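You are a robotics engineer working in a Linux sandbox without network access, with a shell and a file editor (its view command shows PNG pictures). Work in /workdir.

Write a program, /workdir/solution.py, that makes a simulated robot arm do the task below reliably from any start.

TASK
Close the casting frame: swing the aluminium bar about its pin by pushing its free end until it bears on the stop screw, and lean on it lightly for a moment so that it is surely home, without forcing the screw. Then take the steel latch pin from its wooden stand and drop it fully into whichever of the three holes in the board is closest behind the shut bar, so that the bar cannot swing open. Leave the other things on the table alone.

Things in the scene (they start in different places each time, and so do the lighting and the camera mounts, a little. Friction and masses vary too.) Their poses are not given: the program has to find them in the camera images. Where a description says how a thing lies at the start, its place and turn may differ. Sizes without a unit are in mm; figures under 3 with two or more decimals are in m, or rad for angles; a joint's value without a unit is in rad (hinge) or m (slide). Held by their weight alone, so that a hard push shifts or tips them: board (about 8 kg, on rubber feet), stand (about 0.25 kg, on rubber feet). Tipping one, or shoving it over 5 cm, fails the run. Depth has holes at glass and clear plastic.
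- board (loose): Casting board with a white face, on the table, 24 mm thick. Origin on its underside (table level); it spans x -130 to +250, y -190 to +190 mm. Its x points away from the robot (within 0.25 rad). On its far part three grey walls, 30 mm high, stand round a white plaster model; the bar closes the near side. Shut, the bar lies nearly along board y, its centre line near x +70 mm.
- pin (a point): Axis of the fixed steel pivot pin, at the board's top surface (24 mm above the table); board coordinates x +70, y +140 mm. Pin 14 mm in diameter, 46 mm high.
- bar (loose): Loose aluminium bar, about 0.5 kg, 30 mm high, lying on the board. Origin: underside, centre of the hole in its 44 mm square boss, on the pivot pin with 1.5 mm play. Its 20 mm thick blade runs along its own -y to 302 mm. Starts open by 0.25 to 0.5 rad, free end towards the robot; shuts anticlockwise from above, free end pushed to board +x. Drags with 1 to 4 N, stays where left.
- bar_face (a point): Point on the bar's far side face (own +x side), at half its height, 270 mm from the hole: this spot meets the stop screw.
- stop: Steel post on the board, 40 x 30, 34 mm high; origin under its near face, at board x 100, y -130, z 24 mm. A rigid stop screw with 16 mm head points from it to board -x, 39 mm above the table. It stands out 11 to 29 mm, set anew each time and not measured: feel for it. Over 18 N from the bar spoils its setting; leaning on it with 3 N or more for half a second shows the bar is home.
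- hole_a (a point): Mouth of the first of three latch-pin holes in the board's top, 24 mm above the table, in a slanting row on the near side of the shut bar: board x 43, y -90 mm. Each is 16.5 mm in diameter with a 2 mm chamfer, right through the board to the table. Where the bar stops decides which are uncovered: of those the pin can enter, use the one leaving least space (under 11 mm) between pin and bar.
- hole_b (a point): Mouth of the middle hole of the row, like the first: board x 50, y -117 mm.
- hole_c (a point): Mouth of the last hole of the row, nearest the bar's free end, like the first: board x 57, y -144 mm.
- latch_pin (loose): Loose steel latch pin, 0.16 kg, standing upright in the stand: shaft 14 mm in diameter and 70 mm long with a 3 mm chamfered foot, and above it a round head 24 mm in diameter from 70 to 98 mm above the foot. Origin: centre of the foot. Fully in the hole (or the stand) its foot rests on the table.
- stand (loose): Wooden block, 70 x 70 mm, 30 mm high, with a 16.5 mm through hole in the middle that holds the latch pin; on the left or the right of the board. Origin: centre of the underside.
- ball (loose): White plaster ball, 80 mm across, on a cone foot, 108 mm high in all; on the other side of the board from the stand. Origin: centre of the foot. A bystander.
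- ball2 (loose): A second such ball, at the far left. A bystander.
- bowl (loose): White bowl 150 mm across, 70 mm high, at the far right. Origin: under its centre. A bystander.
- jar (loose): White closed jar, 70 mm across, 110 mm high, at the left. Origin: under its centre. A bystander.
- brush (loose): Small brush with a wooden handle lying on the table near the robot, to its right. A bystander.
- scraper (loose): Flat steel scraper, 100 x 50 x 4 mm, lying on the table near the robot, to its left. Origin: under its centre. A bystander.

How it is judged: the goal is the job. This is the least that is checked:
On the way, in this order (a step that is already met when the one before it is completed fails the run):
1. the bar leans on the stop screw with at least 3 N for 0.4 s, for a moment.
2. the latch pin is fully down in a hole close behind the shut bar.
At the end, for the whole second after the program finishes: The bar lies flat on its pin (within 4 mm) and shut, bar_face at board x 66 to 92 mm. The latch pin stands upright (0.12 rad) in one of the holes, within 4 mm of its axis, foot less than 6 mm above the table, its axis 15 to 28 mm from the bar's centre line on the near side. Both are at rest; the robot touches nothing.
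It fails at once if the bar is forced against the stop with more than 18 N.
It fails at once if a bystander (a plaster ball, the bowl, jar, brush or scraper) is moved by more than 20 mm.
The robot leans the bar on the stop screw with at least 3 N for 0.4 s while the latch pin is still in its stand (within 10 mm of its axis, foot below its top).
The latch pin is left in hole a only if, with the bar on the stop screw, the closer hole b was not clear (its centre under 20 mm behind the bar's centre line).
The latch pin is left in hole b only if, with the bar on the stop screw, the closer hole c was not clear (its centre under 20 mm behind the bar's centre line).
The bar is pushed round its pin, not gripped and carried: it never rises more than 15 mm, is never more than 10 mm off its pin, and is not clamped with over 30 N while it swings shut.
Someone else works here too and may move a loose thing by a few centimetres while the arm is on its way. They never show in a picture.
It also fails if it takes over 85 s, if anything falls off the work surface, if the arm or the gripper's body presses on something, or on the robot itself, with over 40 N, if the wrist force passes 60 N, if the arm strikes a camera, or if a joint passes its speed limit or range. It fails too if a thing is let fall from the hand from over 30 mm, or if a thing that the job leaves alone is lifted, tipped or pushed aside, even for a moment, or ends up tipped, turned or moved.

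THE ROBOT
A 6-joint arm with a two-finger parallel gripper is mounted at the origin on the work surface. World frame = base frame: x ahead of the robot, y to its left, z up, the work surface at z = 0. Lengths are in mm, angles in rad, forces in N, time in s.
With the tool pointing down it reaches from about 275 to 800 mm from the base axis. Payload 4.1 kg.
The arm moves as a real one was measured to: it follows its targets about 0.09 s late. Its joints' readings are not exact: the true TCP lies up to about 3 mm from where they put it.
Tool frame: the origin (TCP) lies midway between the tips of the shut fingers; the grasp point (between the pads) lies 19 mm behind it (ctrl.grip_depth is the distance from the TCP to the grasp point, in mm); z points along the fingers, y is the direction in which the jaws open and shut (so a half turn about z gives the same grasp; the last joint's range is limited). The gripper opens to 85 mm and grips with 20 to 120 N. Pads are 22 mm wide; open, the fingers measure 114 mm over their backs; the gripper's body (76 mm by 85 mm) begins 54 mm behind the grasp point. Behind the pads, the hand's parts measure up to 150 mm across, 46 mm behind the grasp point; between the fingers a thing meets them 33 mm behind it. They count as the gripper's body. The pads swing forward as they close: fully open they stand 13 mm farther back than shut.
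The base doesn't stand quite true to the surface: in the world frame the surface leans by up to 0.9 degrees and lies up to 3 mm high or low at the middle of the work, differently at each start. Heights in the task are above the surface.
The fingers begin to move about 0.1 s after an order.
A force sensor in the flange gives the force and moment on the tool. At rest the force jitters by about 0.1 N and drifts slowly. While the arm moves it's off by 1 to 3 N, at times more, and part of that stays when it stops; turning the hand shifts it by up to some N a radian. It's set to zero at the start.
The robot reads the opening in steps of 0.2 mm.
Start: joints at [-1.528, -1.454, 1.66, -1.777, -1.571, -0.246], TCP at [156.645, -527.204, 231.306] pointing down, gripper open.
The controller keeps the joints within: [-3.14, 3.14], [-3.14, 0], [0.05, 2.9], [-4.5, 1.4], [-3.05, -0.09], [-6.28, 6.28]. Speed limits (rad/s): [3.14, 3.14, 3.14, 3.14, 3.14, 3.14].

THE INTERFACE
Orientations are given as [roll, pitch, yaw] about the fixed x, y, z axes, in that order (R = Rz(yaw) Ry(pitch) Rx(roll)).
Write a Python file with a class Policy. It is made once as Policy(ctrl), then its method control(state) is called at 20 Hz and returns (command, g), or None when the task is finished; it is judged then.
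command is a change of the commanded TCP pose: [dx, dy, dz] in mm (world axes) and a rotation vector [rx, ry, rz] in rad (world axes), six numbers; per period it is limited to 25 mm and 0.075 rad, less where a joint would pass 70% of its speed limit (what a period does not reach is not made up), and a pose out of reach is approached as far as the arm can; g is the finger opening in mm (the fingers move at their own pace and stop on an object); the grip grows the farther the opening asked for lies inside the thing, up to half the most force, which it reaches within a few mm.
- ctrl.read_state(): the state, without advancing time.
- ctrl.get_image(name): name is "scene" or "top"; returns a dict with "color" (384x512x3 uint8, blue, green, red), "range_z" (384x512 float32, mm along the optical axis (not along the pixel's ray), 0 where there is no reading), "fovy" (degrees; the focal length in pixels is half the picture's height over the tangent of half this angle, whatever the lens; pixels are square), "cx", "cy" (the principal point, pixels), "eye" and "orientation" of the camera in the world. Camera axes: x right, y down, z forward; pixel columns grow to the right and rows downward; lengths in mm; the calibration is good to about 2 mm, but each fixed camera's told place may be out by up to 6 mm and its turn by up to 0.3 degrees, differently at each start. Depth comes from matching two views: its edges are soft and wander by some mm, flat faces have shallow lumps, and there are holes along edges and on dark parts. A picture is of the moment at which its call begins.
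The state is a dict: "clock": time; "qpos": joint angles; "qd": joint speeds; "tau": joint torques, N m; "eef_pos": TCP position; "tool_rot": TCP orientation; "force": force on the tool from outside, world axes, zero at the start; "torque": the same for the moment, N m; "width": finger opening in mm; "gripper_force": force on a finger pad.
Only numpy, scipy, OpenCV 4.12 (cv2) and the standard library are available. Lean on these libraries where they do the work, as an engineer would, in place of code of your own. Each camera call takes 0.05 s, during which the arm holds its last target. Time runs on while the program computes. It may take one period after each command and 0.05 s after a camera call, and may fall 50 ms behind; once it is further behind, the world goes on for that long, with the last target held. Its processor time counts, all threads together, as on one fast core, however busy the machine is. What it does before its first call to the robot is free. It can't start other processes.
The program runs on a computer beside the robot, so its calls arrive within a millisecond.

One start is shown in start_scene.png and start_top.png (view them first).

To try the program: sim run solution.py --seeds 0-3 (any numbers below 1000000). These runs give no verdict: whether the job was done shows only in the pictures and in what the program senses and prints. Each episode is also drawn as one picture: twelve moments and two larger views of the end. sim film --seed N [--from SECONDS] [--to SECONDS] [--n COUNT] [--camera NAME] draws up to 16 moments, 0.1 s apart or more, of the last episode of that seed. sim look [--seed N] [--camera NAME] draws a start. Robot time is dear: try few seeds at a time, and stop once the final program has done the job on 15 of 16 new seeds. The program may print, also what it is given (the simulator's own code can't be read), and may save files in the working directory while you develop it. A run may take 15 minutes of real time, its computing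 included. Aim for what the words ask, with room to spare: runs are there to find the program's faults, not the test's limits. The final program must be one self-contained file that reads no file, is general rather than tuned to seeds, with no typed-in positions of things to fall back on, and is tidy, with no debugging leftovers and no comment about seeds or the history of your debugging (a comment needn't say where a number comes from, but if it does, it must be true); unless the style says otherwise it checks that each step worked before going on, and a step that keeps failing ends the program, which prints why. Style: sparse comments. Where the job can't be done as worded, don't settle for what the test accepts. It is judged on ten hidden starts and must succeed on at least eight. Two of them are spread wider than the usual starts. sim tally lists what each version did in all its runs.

View /workdir/start_scene.png

View /workdir/start_top.png

```bash
cd /workdir; ls -la; sim --help; sim run --help; sim look --help; sim film --help; python3 -V; nproc
```

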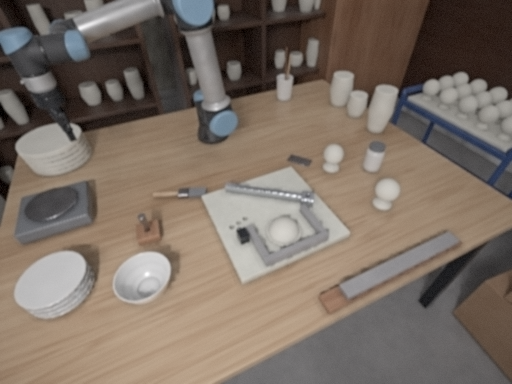

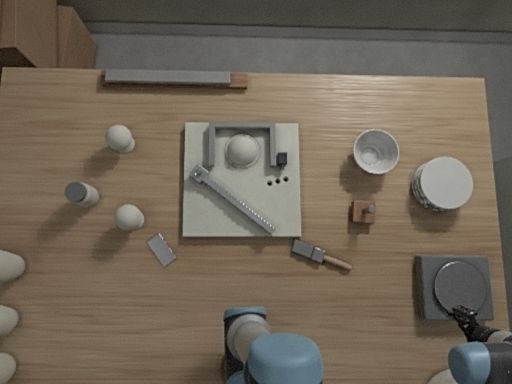

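```text
total 512
drwxr-xr-x  3 agent agent   4096 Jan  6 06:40 .
drwxr-xr-x 23 root  root    4096 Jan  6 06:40 ..
drwxr-xr-x  2 agent agent   4096 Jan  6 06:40 pics
-rw-r--r--  1 agent agent 257305 Jan  1  1970 start_scene.png
-rw-r--r--  1 agent agent 253182 Jan  1  1970 start_top.png
usage: sim [-h] {run,look,film,tally} ...

positional arguments:
  {run,look,film,tally}

options:
  -h, --help            show this help message and exit
usage: sim run [-h] [--seeds SEEDS] [--film] program

positional arguments:
  program

options:
  -h, --help     show this help message and exit
  --seeds SEEDS
  --film
usage: sim look [-h] [--seed SEED] [--camera CAMERA]

options:
  -h, --help       show this help message and exit
  --seed SEED
  --camera CAMERA
usage: sim film [-h] [--seed SEED] [--from START] [--to STOP] [--n N]
                [--camera CAMERA]

options:
  -h, --help       show this help message and exit
  --seed SEED
  --from START
  --to STOP
  --n N
  --camera CAMERA
Python 3.13.15
4
```

```bash
cd /workdir; mkdir -p dev data; cat > dev/grab.py <<'E'
import numpy as np, pickle, os, glob
class Policy:
    def __init__(s, ctrl):
        s.c=ctrl
    def control(s, st):
        d={'st':st,'top':[s.c.get_image('top') for _ in range(3)],'scene':[s.c.get_image('scene') for _ in range(3)]}
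        n=len(glob.glob('/workdir/data/g*.pkl'))
        pickle.dump(d,open(f'/workdir/data/g{n}_{os.getpid()}.pkl','wb'))
        print(n,st, s.c.grip_depth, [a for a in dir(s.c) if a[0]!='_'])
        for k in('top','scene'): print({a:b for a,b in d[k][0].items() if a not in('color','range_z')})
        return None
E
time sim run dev/grab.py --seeds 0-1; ls data pics; sim look --seed 2 --camera top; sim tally
```

```text
seed 0: ran (1.6 s)
  peaks (forces smoothed over 0.04 s; joint_speed as a share of its limit): {'wrist_N': 0.02, 'joint_speed': 0.0}
  printed:
    1 {'clock': 0.0, 'qpos': array([-1.528116, -1.453512,  1.660032, -1.777296, -1.5708  , -0.246132]), 'qd': array([ 0.00099364, -0.00020786, -0.00125781, -0.00132226, -0.00097185,
           -0.00012829]), 'tau': array([-1.25150029e-01, -2.76040763e+01, -2.27123152e+01, -2.53098565e+00,
           -3.63738594e-03,  2.07065460e-03]), 'eef_pos': array([ 156.63558264, -527.19312152,  231.29665076]), 'tool_rot': array([-3.14159126e+00,  2.06091810e-05, -1.28198400e+00]), 'force': array([0., 0., 0.]), 'torque': array([-7.81701398e-05, -1.09987884e-03,  6.65328149e-04]), 'gripper_force': 0.0, 'width': 85.34} 18.700000000000003 ['MotionError', 'get_image', 'grip_depth', 'read_state']
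    {'fovy': 55.350712356893176, 'cx': 241.70572064229236, 'cy': 196.96358481779143, 'eye': array([ 339.91792448,   10.07003757, 1185.40134687]), 'orientation': array([-2.98348648,  0.00649184, -1.57811097])}
    {'fovy': 67.97964678964883, 'cx': 260.52965454620636, 'cy': 192.0085213300423, 'eye': array([1158.05838098, -310.05793586,  776.25947885]), 'orientation': array([-2.34807641, -0.01090803,  1.09863997])}
seed 1: ran (1.6 s)
  peaks (forces smoothed over 0.04 s; joint_speed as a share of its limit): {'wrist_N': 0.01, 'joint_speed': 0.0}
  printed:
    0 {'clock': 0.0, 'qpos': array([-1.528092, -1.453488,  1.660008, -1.777308, -1.5708  , -0.246096]), 'qd': array([ 2.92440977e-05,  1.89514868e-04, -1.63076184e-03,  2.84835296e-04,
            1.48565864e-03,  1.68361961e-03]), 'tau': array([ 3.67226277e-01, -2.79454607e+01, -2.26577312e+01, -2.51608781e+00,
            2.26356173e-02,  4.86587575e-03]), 'eef_pos': array([ 156.64880776, -527.20276061,  231.29665703]), 'tool_rot': array([ 3.14159112e+00,  8.97078027e-06, -1.28199600e+00]), 'force': array([0., 0., 0.]), 'torque': array([0.01274822, 0.00849832, 0.00480367]), 'gripper_force': 0.0, 'width': 85.34} 18.700000000000003 ['MotionError', 'get_image', 'grip_depth', 'read_state']
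    {'fovy': 55.350712356893176, 'cx': 241.70572064229236, 'cy': 196.96358481779143, 'eye': array([ 337.07693436,   31.53062022, 1205.98770427]), 'orientation': array([-2.98693689,  0.00299352, -1.59075782])}
    {'fovy': 67.97964678964883, 'cx': 260.52965454620636, 'cy': 192.0085213300423, 'eye': array([1169.75710509, -324.37617279,  730.21861635]), 'orientation': array([-2.30819008e+00, -9.71468850e-04,  1.06734418e+00])}
2 run
data:
g0_867.pkl
g1_865.pkl

pics:
picture: /workdir/pics/look_1.png
version 1, dev/grab.py: 2 runs, on seeds 0-1; peak wrist force 0 N, highest fall 0 mm, largest shift of a thing to be left alone 0 mm
The program as it stands hasn't run.

real	0m8.284s
user	0m0.038s
sys	0m0.000s
```

```bash
cd /workdir; sed -i 's/^        print(n,st.*$/        print(n)/; /for k in/d' dev/grab.py; for s in 2 3 4 5 6 7 8 9; do sim run dev/grab.py --seeds $s >/dev/null; done; ls data
mv data/g1_865.pkl data/s0.pkl; mv data/g0_867.pkl data/s1.pkl; for s in 2 3 4 5 6 7 8 9; do mv data/g${s}_*.pkl data/s$s.pkl; done
cat > dev/v.py <<'E'
import pickle,numpy as np,cv2
from scipy.spatial.transform import Rotation as R
def load(i): return pickle.load(open(f'/workdir/data/s{i}.pkl','rb'))
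def cloud(im):
    f=192/np.tan(np.radians(im['fovy'])/2); v,u=np.mgrid[:384,:512]; z=im['range_z']
    P=np.dstack([(u-im['cx'])/f*z,(v-im['cy'])/f*z,z])@R.from_euler('xyz',im['orientation']).as_matrix().T+im['eye']
    P[z==0]=np.nan
    return P
if __name__=='__main__':
    L=[load(i) for i in range(10)]
    for d in L: print(d['top'][0]['eye'],d['scene'][0]['eye'])
    cv2.imwrite('pics/all.png',np.vstack([np.hstack([L[r*3+c]['top'][0]['color'] for c in range(3)]) for r in range(3)]))
    d=L[0]; out=[]
    for k,(a,b,c,e) in(('top',(100,280,160,400)),('scene',(140,320,120,360))):
        im=d[k][0]; P=cloud(im)
        h=cv2.applyColorMap(np.clip((np.nan_to_num(P[...,2],nan=-10)+10)*2.2,0,255).astype('u1'),cv2.COLORMAP_TURBO)
        out.append(np.hstack([cv2.resize(x[a:b,c:e],None,fx=4,fy=4,interpolation=cv2.INTER_NEAREST) for x in(im['color'],h)]))
        print(np.std(d[k][0]['color'].astype(float)-d[k][1]['color']), np.median(abs(d[k][0]['range_z']-d[k][1]['range_z'])))
    cv2.imwrite('pics/z.png',np.vstack(out))
E
python3 dev/v.py
```

```text
g0_867.pkl
g1_865.pkl
g2_1503.pkl
g3_1787.pkl
g4_2071.pkl
g5_2355.pkl
g6_2639.pkl
g7_2923.pkl
g8_3207.pkl
g9_3491.pkl
[ 339.91792448   10.07003757 1185.40134687] [1158.05838098 -310.05793586  776.25947885]
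[ 337.07693436   31.53062022 1205.98770427] [1169.75710509 -324.37617279  730.21861635]
[ 330.34502771   34.91643155 1208.2223173 ] [1175.14707508 -305.32962799  760.03967171]
[ 328.58657781   25.48280623 1205.10886223] [1164.97379741 -316.15714362  769.56659235]
[ 333.82642217   20.63879759 1211.86984361] [1180.67780185 -285.74651756  761.19041784]
[ 332.38949674   26.98651921 1194.17636371] [1164.39180104 -325.55998036  756.87231717]
[ 372.04808005   13.25538687 1201.25159268] [1167.71346542 -311.36450334  763.65664094]
[ 310.55378818    6.64336314 1187.71670775] [1146.90212103 -329.74508466  739.09362117]
[ 360.32249073   40.50118408 1200.26643282] [1194.98763192 -303.43107128  733.79119557]
[ 344.66480577   36.32104629 1209.51425281] [1172.91619319 -292.53904186  743.61329037]
2.5615170964060794 2.8513184
2.7163942518128326 2.8554382
```

View /workdir/pics/all.png

View /workdir/pics/z.png

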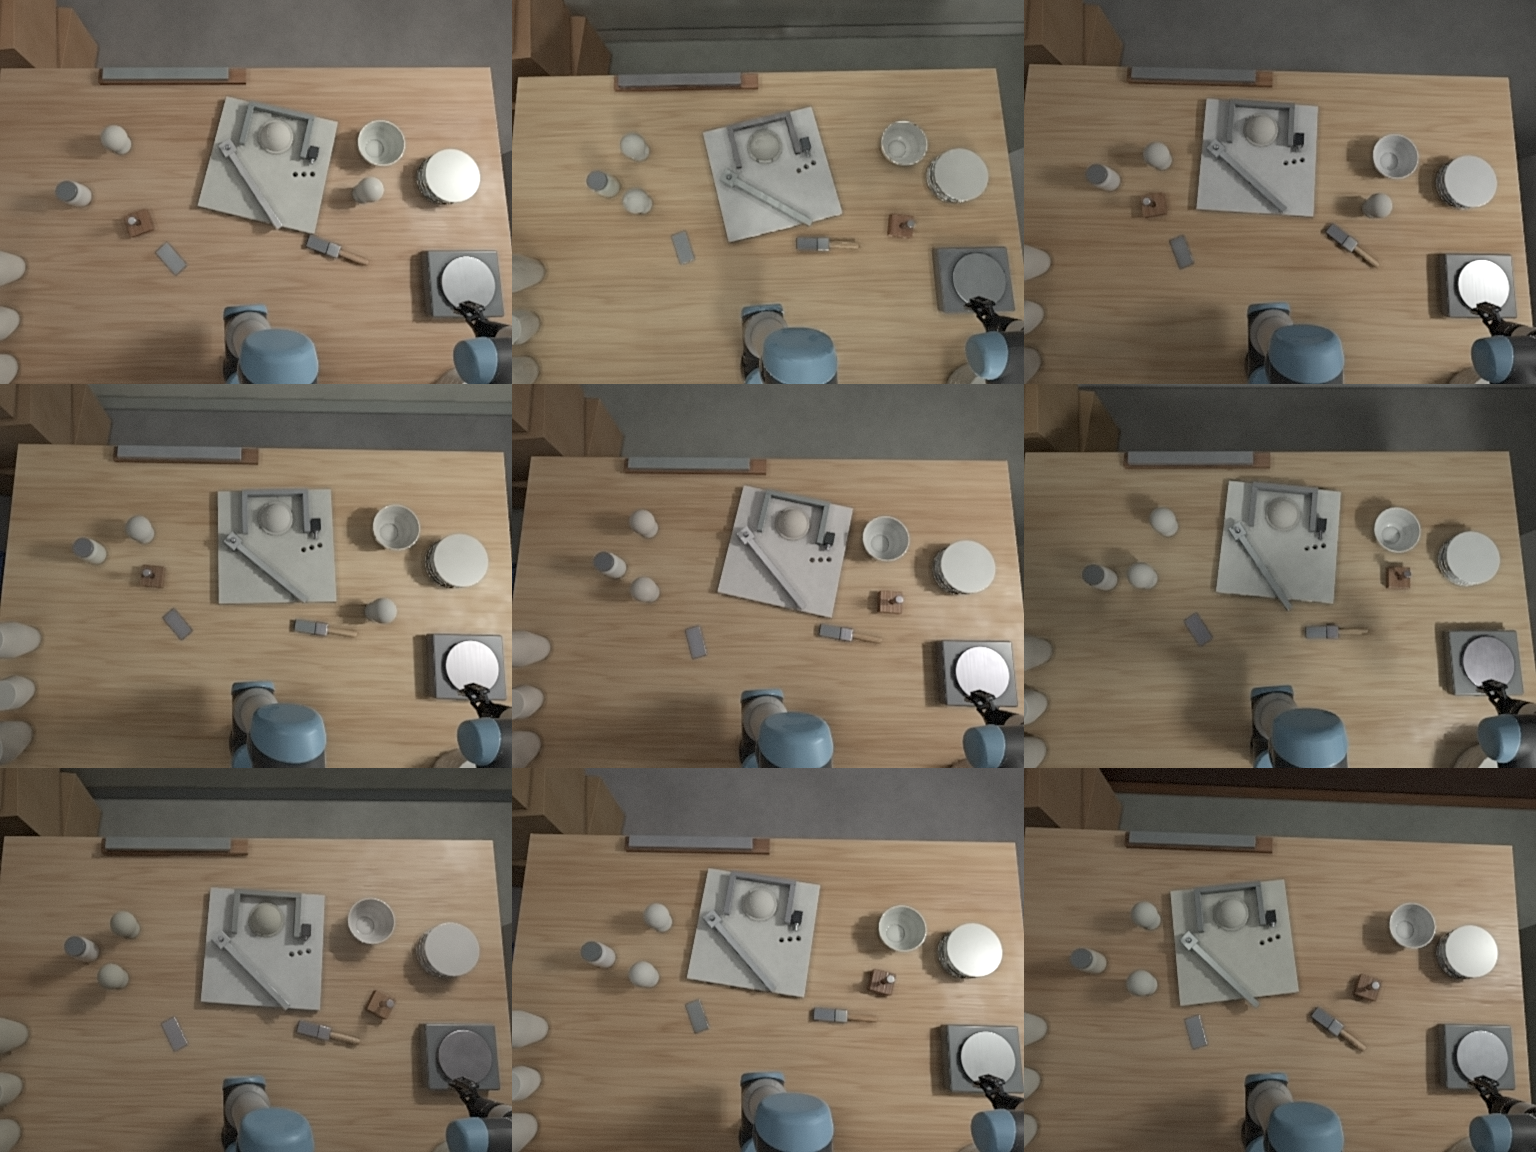

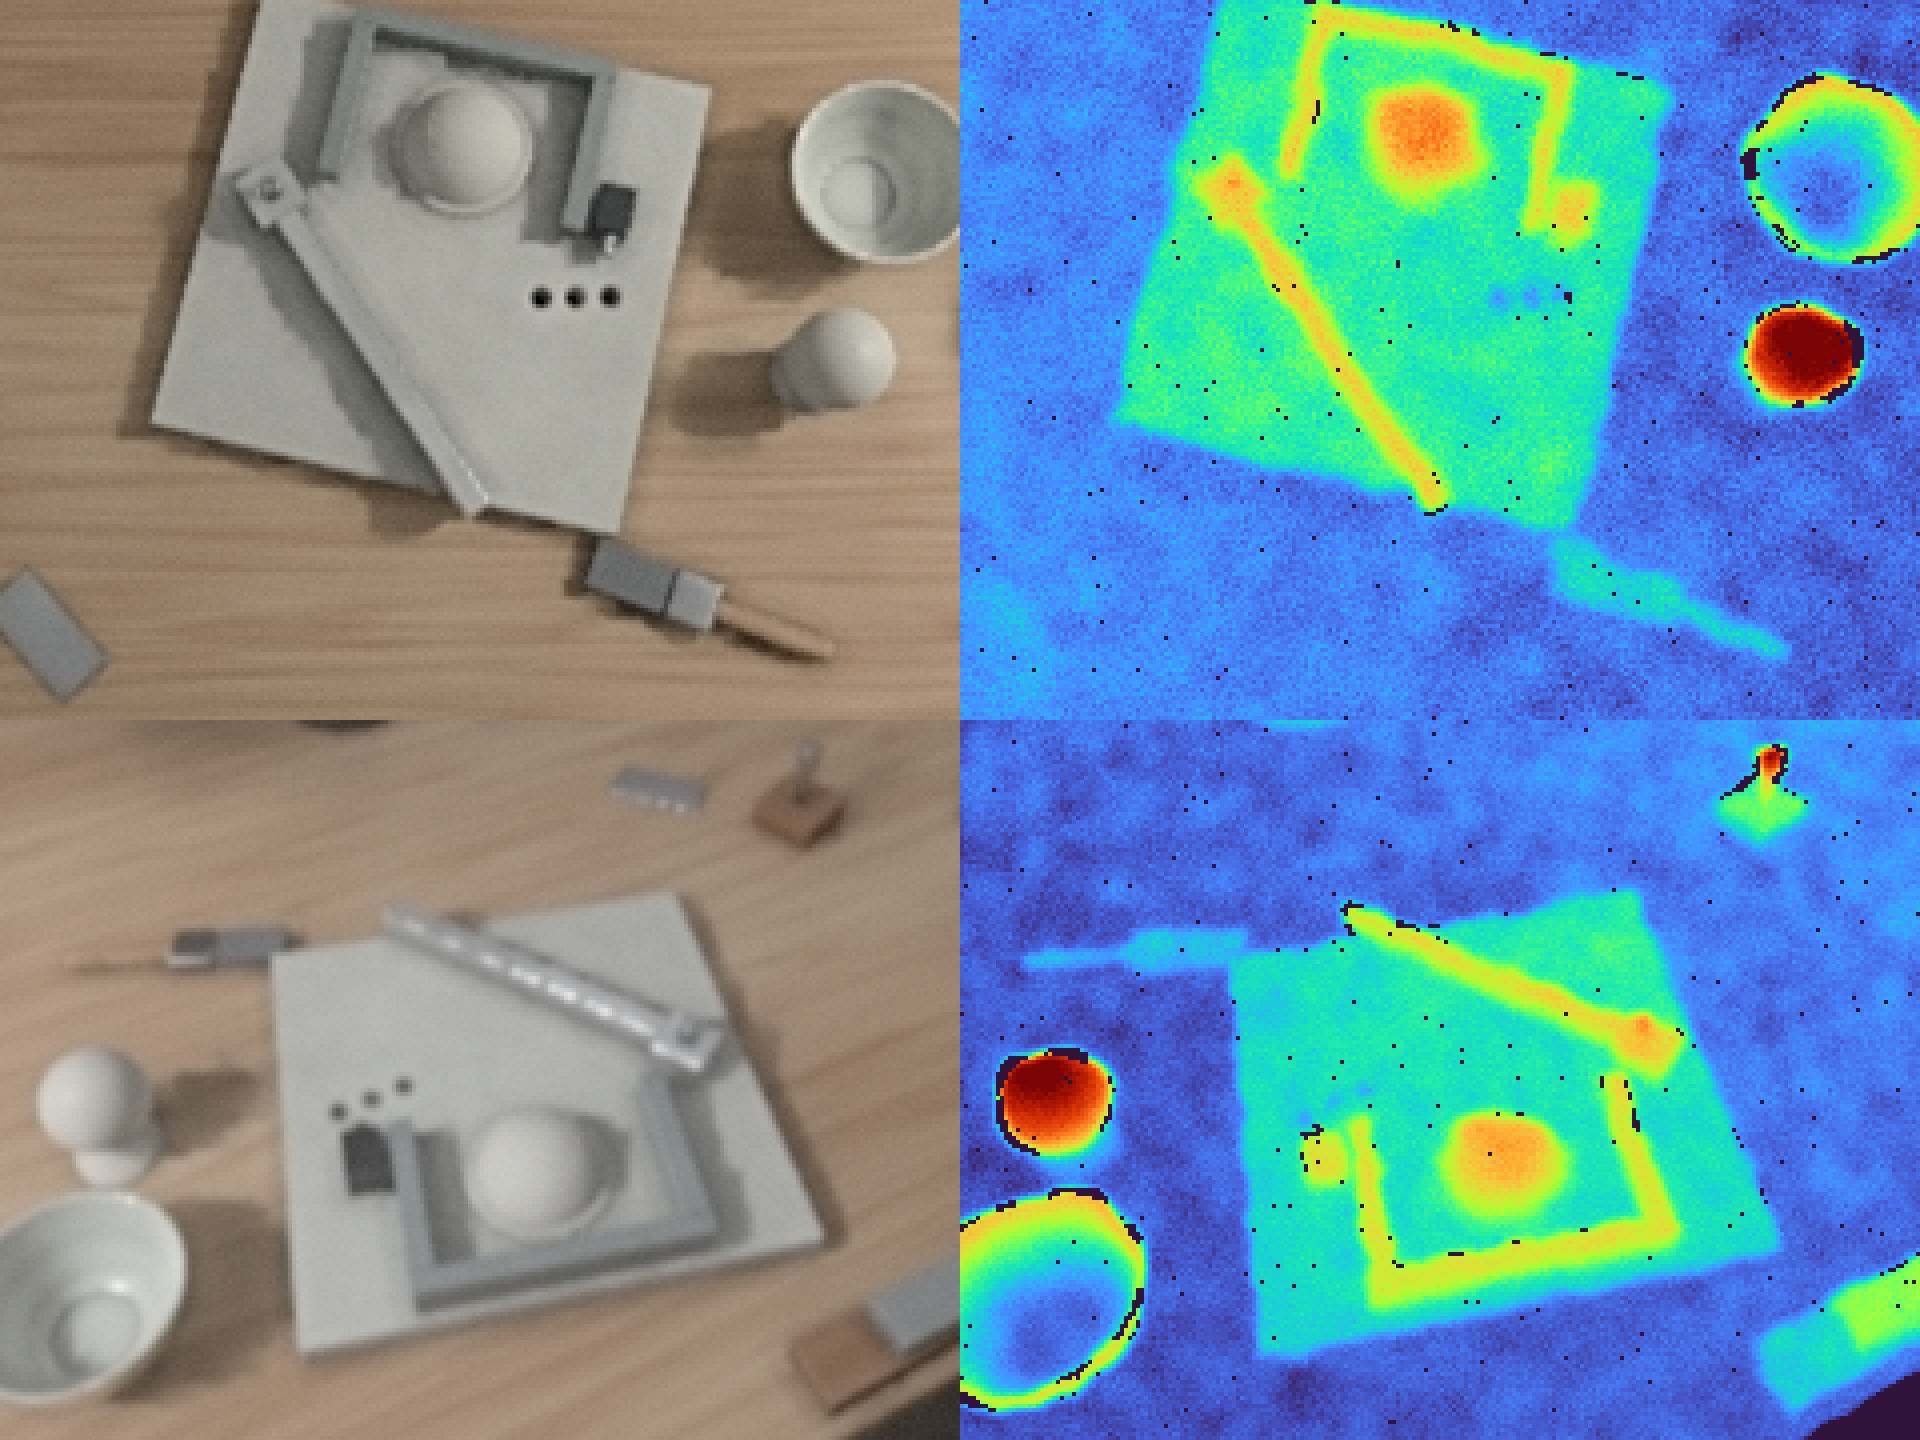

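```bash
cd /workdir; cat > dev/v2.py <<'E'
from v import *
pos=[(138,222),(902-512,225),(1154-1024,205),(151,576-384),(891-512,601-384),(1398-1024,576-384),(380,1005-768),(882-512,982-768)]
rows=[[],[],[],[]]
for i,(u,v) in enumerate(pos):
    d=load(i); P=cloud(d['top'][0]); p=np.nanmedian(P[v-4:v+5,u-4:u+5].reshape(-1,3),0); p[2]=45
    for j,k in enumerate(('top','scene')):
        im=d[k][0]; f=192/np.tan(np.radians(im['fovy'])/2)
        q=(p-im['eye'])@R.from_euler('xyz',im['orientation']).as_matrix()
        a,b=int(q[0]/q[2]*f+im['cx']),int(q[1]/q[2]*f+im['cy'])
        c=np.mean([x['color'] for x in d[k]],0).astype('u1'); h=np.nanmean([cloud(x)[...,2] for x in d[k]],0)
        h=cv2.applyColorMap(np.clip((np.nan_to_num(h,nan=-10)+10)*2.2,0,255).astype('u1'),cv2.COLORMAP_TURBO)
        for m,x in enumerate((c,h)): rows[2*j+m].append(cv2.resize(x[b-24:b+24,a-24:a+24],None,fx=5,fy=5,interpolation=cv2.INTER_NEAREST))
cv2.imwrite('pics/z.png',np.vstack([np.hstack(r) for r in rows]))
E
python3 dev/v2.py 2>/dev/null
```

View /workdir/pics/z.png

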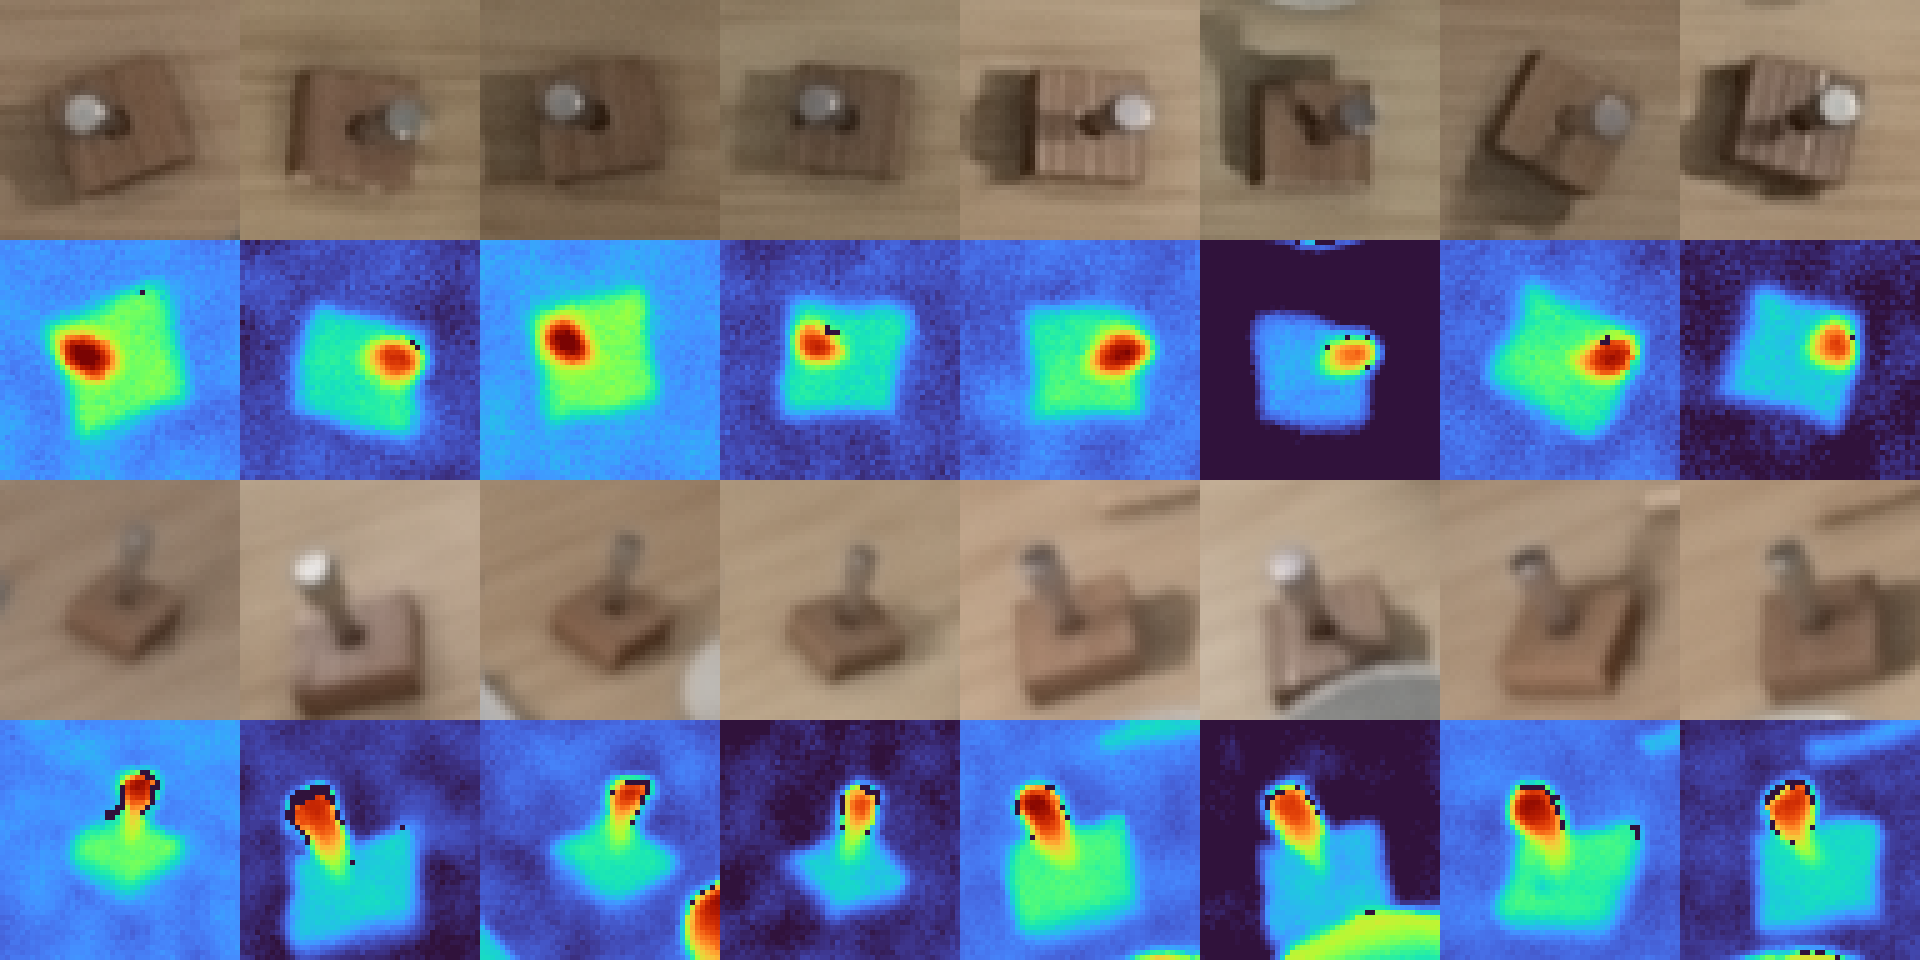

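```bash
cd /workdir; cat > dev/per.py <<'E'
import cv2
import numpy as np
from scipy import ndimage
from scipy.optimize import least_squares
from scipy.spatial.transform import Rotation

cv2.setNumThreads(1)

# Task geometry: mm, board frame, heights above the table.
BOARD_X, BOARD_Y, BOARD_TOP = (-130.0, 250.0), (-190.0, 190.0), 24.0
PIVOT = np.array([70.0, 140.0])
BAR_TOP, BAR_HALF, BAR_LENGTH = 54.0, 10.0, 302.0
POST_X, POST_Y, POST_TOP, POST_HALF = 100.0, -130.0, 58.0, 15.0
SCREW_LENGTH = (11.0, 29.0)
HOLES = {"a": (43.0, -90.0), "b": (50.0, -117.0), "c": (57.0, -144.0)}
PIN_RADIUS, HEAD_RADIUS, PIN_TOP, STAND_TOP = 7.0, 12.0, 98.0, 30.0


class Failure(Exception):
    pass


class Frame:
    def __init__(self, rot, origin):
        self.rot, self.origin = rot, np.asarray(origin, float)

    def to_world(self, p):
        return np.asarray(p) @ self.rot.T + self.origin

    def to_local(self, p):
        return (np.asarray(p) - self.origin) @ self.rot

    def child(self, x, y, yaw):
        return Frame(self.rot @ Rotation.from_euler("z", yaw).as_matrix(), self.to_world([x, y, 0.0]))


def at_height(xy, z):
    xy = np.asarray(xy, float)
    return np.concatenate([xy, np.full(xy.shape[:-1] + (1,), z)], axis=-1)


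class View:
    """The mean of a few pictures from one camera, with its point cloud."""

    def __init__(self, shots):
        shot = shots[0]
        depths = np.stack([s["range_z"] for s in shots])
        readings = (depths > 0).sum(0)
        self.depth = np.where(readings > 0, depths.sum(0) / np.maximum(readings, 1), np.nan)
        self.color = np.mean([s["color"] for s in shots], axis=0, dtype=np.float32)
        self.camera = Frame(Rotation.from_euler("xyz", shot["orientation"]).as_matrix(), shot["eye"])
        self.focal = self.depth.shape[0] / 2 / np.tan(np.radians(shot["fovy"]) / 2)
        self.centre = np.array([shot["cx"], shot["cy"]])
        v, u = np.indices(self.depth.shape)
        rays = at_height((np.dstack([u, v]) - self.centre) / self.focal, 1.0)
        self.points = self.camera.to_world(rays * self.depth[..., None])

    def sample(self, image, world):
        p = self.camera.to_local(world)
        uv = p[..., :2] / p[..., 2:] * self.focal + self.centre
        return ndimage.map_coordinates(image, [uv[..., 1], uv[..., 0]], order=1, mode="nearest")


def find_table(view):
    p = view.points[::3, ::3].reshape(-1, 3)
    p = p[(p[:, 0] > 200) & (p[:, 0] < 850) & (abs(p[:, 1]) < 600) & (abs(p[:, 2]) < 40)]
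    design = np.c_[p[:, :2], np.ones(len(p))]
    plane = np.array([0.0, 0.0, np.percentile(p[:, 2], 35)])
    for band in (14, 10, 8, 6, 5, 5):
        near = abs(p[:, 2] - design @ plane) < band
        plane = np.linalg.lstsq(design[near], p[near, 2], rcond=None)[0]
    return Frame(Rotation.from_rotvec([plane[1], -plane[0], 0.0]).as_matrix(), [0.0, 0.0, plane[2]])


def rough_board(view, table):
    cell, corner, shape = 5.0, np.array([100.0, -600.0]), (200, 240)
    p = table.to_local(view.points)
    raised = p[(p[..., 2] > 14) & (p[..., 2] < 85)]
    index = np.round((raised[:, :2] - corner) / cell).astype(int)
    index = index[((index >= 0) & (index < shape)).all(1)]
    grid = np.zeros(shape, np.float32)
    grid[tuple(index.T)] = 1
    offsets = np.moveaxis(np.indices((121, 121)) - 60, 0, -1) * cell
    best = (0.0,)
    for yaw in np.arange(-0.6, 0.61, 0.04):
        c, s = np.cos(yaw), np.sin(yaw)
        extent = abs(offsets @ np.array([[c, -s], [s, c]])).max(-1)
        square = (extent < 190).astype(np.float32)
        rim = ((extent < 215) - square).astype(np.float32)
        score = cv2.filter2D(grid, -1, square / square.sum() - 0.5 * rim / rim.sum(), borderType=cv2.BORDER_CONSTANT)
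        peak = np.unravel_index(score.argmax(), shape)
        best = max(best, (score[peak], yaw, *(corner + cell * np.array(peak))))
    if best[0] < 0.7:
        raise Failure("the board is not in view")
    _, yaw, x, y = best
    return np.array([x - np.mean(BOARD_X) * np.cos(yaw), y - np.mean(BOARD_X) * np.sin(yaw), yaw])


def find_board(view, table):
    """Fit the board's outline to where the blue channel drops from its white face."""
    along = np.arange(-175.0, 176.0, 5.0)
    marks = [(BOARD_X[0], t, -1, 0) for t in along] + [(BOARD_X[1], t, 1, 0) for t in along if abs(t) > 130]
    marks += [(np.mean(BOARD_X) + t, y, 0, np.sign(y)) for t in along for y in BOARD_Y]
    spots, normals = np.hsplit(np.array(marks), 2)
    blue = view.color[..., 0]
    pose = np.r_[rough_board(view, table),1]
    for reach in (14.0, 7.0, 5.0):
        steps = np.arange(-reach, reach + 0.1, 0.25)
        lines = table.child(*pose[:3]).to_world(at_height(spots[:, None] + steps[:, None] * normals[:, None], BOARD_TOP))
        slope = ndimage.gaussian_filter1d(view.sample(blue, lines), 6.0, axis=1, order=1, mode="nearest")
        edges = lines[np.arange(len(lines)), slope.argmin(1)]

        def misfit(trial):
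            return ((table.child(*trial[:3]).to_local(edges)[:, :2] - (spots-[60,0])*trial[3]-[60,0]) * normals).sum(1)

        pose = least_squares(misfit, pose, loss="cauchy", f_scale=0.8, x_scale=[1, 1, 0.005,.005]).x
    print('   inl',np.mean(abs(misfit(pose)) < 1.5).round(2),'scale',pose[3].round(4),end=' ')
    if np.mean(abs(misfit(pose)) < 2.0) < 0.5:
        raise Failure("the board's outline does not fit")
    return table.child(*pose[:3])


def find_bar(view, board):
    """How far the bar stands open, in rad from board -y."""
    p = board.to_local(view.points)
    p = p[(abs(p[..., 2] - BAR_TOP) < 11) & (p[..., 0] < POST_X - 12)][:, :2] - PIVOT
    radius = np.hypot(*p.T)
    p, radius = p[(radius > 70) & (radius < BAR_LENGTH)], radius[(radius > 70) & (radius < BAR_LENGTH)]
    angles = np.arctan2(-p[:, 0], -p[:, 1])
    trials = np.arange(-0.1, 1.5, 0.01)
    on_bar = abs(angles - trials[:, None]) * radius < BAR_HALF + 4
    chosen = on_bar[on_bar.sum(1).argmax()]
    if chosen.sum() < 120:
        raise Failure("the bar is not in view")
    return np.average(angles[chosen], weights=radius[chosen] ** 2)


def find_pin(view, table):
    """World point under the latch pin's head: a small tall spot on a low block, then its grey disc."""
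    p = table.to_local(view.points)
    workspace = (p[..., 0] > 150) & (np.hypot(p[..., 0], p[..., 1]) < 850)
    labels, count = ndimage.label(workspace & (p[..., 2] > 76))
    cloud = p[workspace]
    best = (0.0,)
    for label in range(1, count + 1):
        blob = p[labels == label]
        if len(blob) < 6 or np.ptp(blob[:, :2], axis=0).max() > 45 or blob[:, 2].max() > PIN_TOP + 15:
            continue
        centre = np.median(blob[:, :2], axis=0)
        distance = np.hypot(*(cloud[:, :2] - centre).T)
        ring = cloud[(distance > 18) & (distance < 32), 2]
        if len(ring):
            best = max(best, (np.mean(abs(ring - STAND_TOP) < 9), *centre))
    if best[0] < 0.5:
        raise Failure("the latch pin is not in view on its stand")
    offsets = np.moveaxis(np.indices((121, 121)) - 60, 0, -1) * 0.5
    redness = (view.color[..., 2] - view.color[..., 0]) / (view.color.sum(-1) + 1)
    patch = view.sample(redness, table.to_world(at_height(best[1:] + offsets, PIN_TOP))).astype(np.float32)
    radius = np.linalg.norm(offsets[28:-28, 28:-28], axis=-1)
    score = cv2.matchTemplate(patch, (radius > HEAD_RADIUS).astype(np.float32), cv2.TM_CCOEFF_NORMED)
    shift = offsets[32:-32, 32:-32][np.unravel_index(score.argmax(), score.shape)]
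    print('pin',round(best[0],2),score.max().round(2),shift,end=' ')
    return table.to_world(at_height(best[1:] + shift, 0.0))
E
cat > dev/t.py <<'E'
from per import *
from v import load
import time
np.set_printoptions(precision=1,suppress=True)
ims=[];ps=[]
for i in range(10):
    d=load(i); r={}
    for k in('top','scene'):
        t=time.process_time()
        try:
            v=View(d[k]);T=find_table(v);B=find_board(v,T);a=find_bar(v,B);p=find_pin(v,T)
        except Failure as e: print(e); continue
        print('\n',i,k,'tilt',T.rot[:2,2]*1000,'B',B.origin,round(np.arctan2(B.rot[1,0],B.rot[0,0]),4),'bar',round(a,3),'pin',p,B.to_local(p),'t',round(time.process_time()-t,2))
        if k=='top':
            g=np.moveaxis(np.indices((400,400)),0,-1)*-0.4+[170,-40]
            im=np.dstack([v.sample(v.color[...,c],B.to_world(at_height(g,24))) for c in range(3)]).astype('u1').copy()
            for h in HOLES.values(): cv2.circle(im,(int((-40-h[1])/.4),int((170-h[0])/.4)),25,(0,0,255),1)
            im2=np.dstack([v.sample(v.color[...,c],B.to_world(at_height(g,58))) for c in range(3)]).astype('u1').copy()
            cv2.rectangle(im2,(int(75/.4),int(30/.4)),(int(105/.4),int(70/.4)),(0,0,255))
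            im[:250]=im2[:250]; ims.append(im[:,:380])
            g=(np.moveaxis(np.indices((200,380)),0,-1)-[100,190])*-0.25
            im=np.dstack([v.sample(v.color[...,c],p+at_height(g,98)@T.rot.T) for c in range(3)]).astype('u1').copy()
            cv2.circle(im,(190,100),48,(0,0,255)); ims[-1]=np.vstack([ims[-1],im])
cv2.imwrite('pics/z.png',np.vstack([np.hstack(ims[:5]),np.hstack(ims[5:])]))
E
python3 dev/t.py
```

View /workdir/pics/z.png

```text
   inl 0.97 scale 0.9991 pin 0.88 0.88 [ 0.5 -1. ] 
 0 top tilt [ 0.8 -9.5] B [577.5 -56.8   7.8] -0.2455 bar 0.762 pin [444.4 342.5  11.7] [-226.2  355.     0. ] t 0.33
   inl 0.91 scale 1.0093 pin 0.92 0.71 [ 0.5 -4.5] 
 0 scene tilt [  3.9 -11.8] B [569.2 -57.2   4.5] -0.2451 bar 0.746 pin [437.9 341.6   9.7] [-224.2  355.1   -0. ] t 0.22
   inl 0.94 scale 0.9998 pin 0.87 0.87 [-1.  -1.5] 
 1 top tilt [14.2 -4.3] B [545.5 -40.5  -1.1] 0.2245 bar 0.755 pin [ 417.7 -441.8   -1. ] [-213.9 -362.8   -0. ] t 0.22
   inl 0.92 scale 1.0089 pin 0.85 0.82 [-4.  -1.5] 
 1 scene tilt [11.8 -1.8] B [548.8 -48.6  -7. ] 0.2244 bar 0.74 pin [ 421.2 -453.1   -6.2] [-214.4 -366.    -0. ] t 0.23
   inl 0.98 scale 0.9949 pin 0.85 0.88 [-0.5 -1.5] 
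 2 top tilt [ -6.  -11.2] B [604.3  47.2  10.8] -0.0465 bar 0.669 pin [495.6 379.8  13.9] [-124.   327.2    0. ] t 0.28
   inl 0.94 scale 1.0121 pin 0.82 0.72 [ 4.5 -9. ] 
 2 scene tilt [ -2.7 -15.7] B [598.3  49.7  -3.4] -0.0467 bar 0.66 pin [496.  377.2   1.5] [-117.5  322.5   -0. ] t 0.22
   inl 0.93 scale 1.002 pin 0.88 0.83 [-0.5 -5.5] 
 3 top tilt [-14.6  -1. ] B [568.4 -68.1  -0.7] 0.0419 bar 0.731 pin [515.2 335.6  -1. ] [-36.2 405.6  -0. ] t 0.21
   inl 0.92 scale 1.0096 pin 0.8 0.74 [  4. -11.] 
 3 scene tilt [-16.8  -2.4] B [567.2 -64.8  -5.5] 0.0413 bar 0.703 pin [517.6 328.9  -5.4] [-33.3 395.4  -0. ] t 0.21
   inl 0.99 scale 0.9984 pin 0.73 0.88 [ 0.5 -5.5] 
 4 top tilt [11.5  3.4] B [575.3 -56.6   3.4] -0.2148 bar 0.68 pin [ 461.1 -407.3    5.9] [ -36.9 -367.    -0. ] t 0.3
   inl 0.92 scale 1.008 pin 0.8 0.8 [3. 0.] 
 4 scene tilt [11.1  1.8] B [576.1 -55.5   4.4] -0.2085 bar 0.665 pin [ 472.6 -408.9    6.2] [ -28.2 -367.1    0. ] t 0.32
   inl 0.97 scale 1.0095 pin 0.88 0.77 [-0.5 -5.5] 
 5 top tilt [  0.6 -13.6] B [592.7 -21.5 -12.7] -0.1108 bar 0.893 pin [ 521.2 -419.5  -18.1] [ -27.  -403.5    0. ] t 0.3
   inl 0.96 scale 1.0115 pin 0.85 0.84 [-3. -2.] 
 5 scene tilt [  1.9 -10.6] B [587.6 -21.6  -6.6] -0.1042 bar 0.869 pin [ 521.7 -419.2  -10.7] [ -24.2 -402.3    0. ] t 0.27
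   inl 0.98 scale 1.0038 pin 0.89 0.87 [-0.5  2.5] 
 6 top tilt [10.7  1.9] B [528.2 -52.4   1.9] -0.0592 bar 0.727 pin [ 407.2 -430.3    3.9] [ -98.4 -384.4    0. ] t 0.29
   inl 0.93 scale 1.005 pin 0.88 0.72 [ 5.  -4.5] 
 6 scene tilt [ 9.  -2.4] B [534.6 -51.5   4.8] -0.0591 bar 0.711 pin [ 422.7 -430.6    4.9] [ -89.4 -385.     0. ] t 0.27
   inl 0.98 scale 1.0051 pin 0.86 0.85 [-2.   0.5] 
 7 top tilt [ -9.6 -11.6] B [577.   50.7  -1.5] -0.1344 bar 0.698 pin [ 477.8 -371.5   -7.4] [ -41.8 -431.7   -0. ] t 0.26
   inl 0.91 scale 1.0109 pin 0.71 0.78 [ 1.  -3.5] 
 7 scene tilt [ -4.1 -12.9] B [575.9  53.1   2.6] -0.1393 bar 0.689 pin [ 481.8 -368.9   -3.3] [ -34.7 -431.     0. ] t 0.27
   inl 0.98 scale 0.9995 pin 0.85 0.9 [-3.5 -2.5] 
 8 top tilt [6.1 1.5] B [540.3 108.7   3.5] 0.1412 bar 0.864 pin [ 458.4 -322.6    4.7] [-141.8 -415.5    0. ] t 0.25
   inl 0.87 scale 1.0143 pin 0.87 0.78 [ 0.  -2.5] 
 8 scene tilt [2.5 5. ] B [550.3 107.2  -6.9] 0.1451 bar 0.878 pin [ 468.3 -323.1   -4.5] [-143.4 -413.9   -0. ] t 0.27
   inl 0.98 scale 1.001 pin 0.83 0.86 [-1. -1.] 
 9 top tilt [9.7 5.8] B [532.2 -87.9   2.3] 0.137 bar 0.89 pin [456.5 320.9   0.7] [-19.2 415.3  -0. ] t 0.28
   inl 0.94 scale 1.0084 pin 0.88 0.75 [-1.5 -7.5] 
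 9 scene tilt [8.  1.8] B [523.8 -88.6   0.7] 0.1389 bar 0.869 pin [448.1 317.9   0.6] [-18.7 413.1   0. ] t 0.21
```

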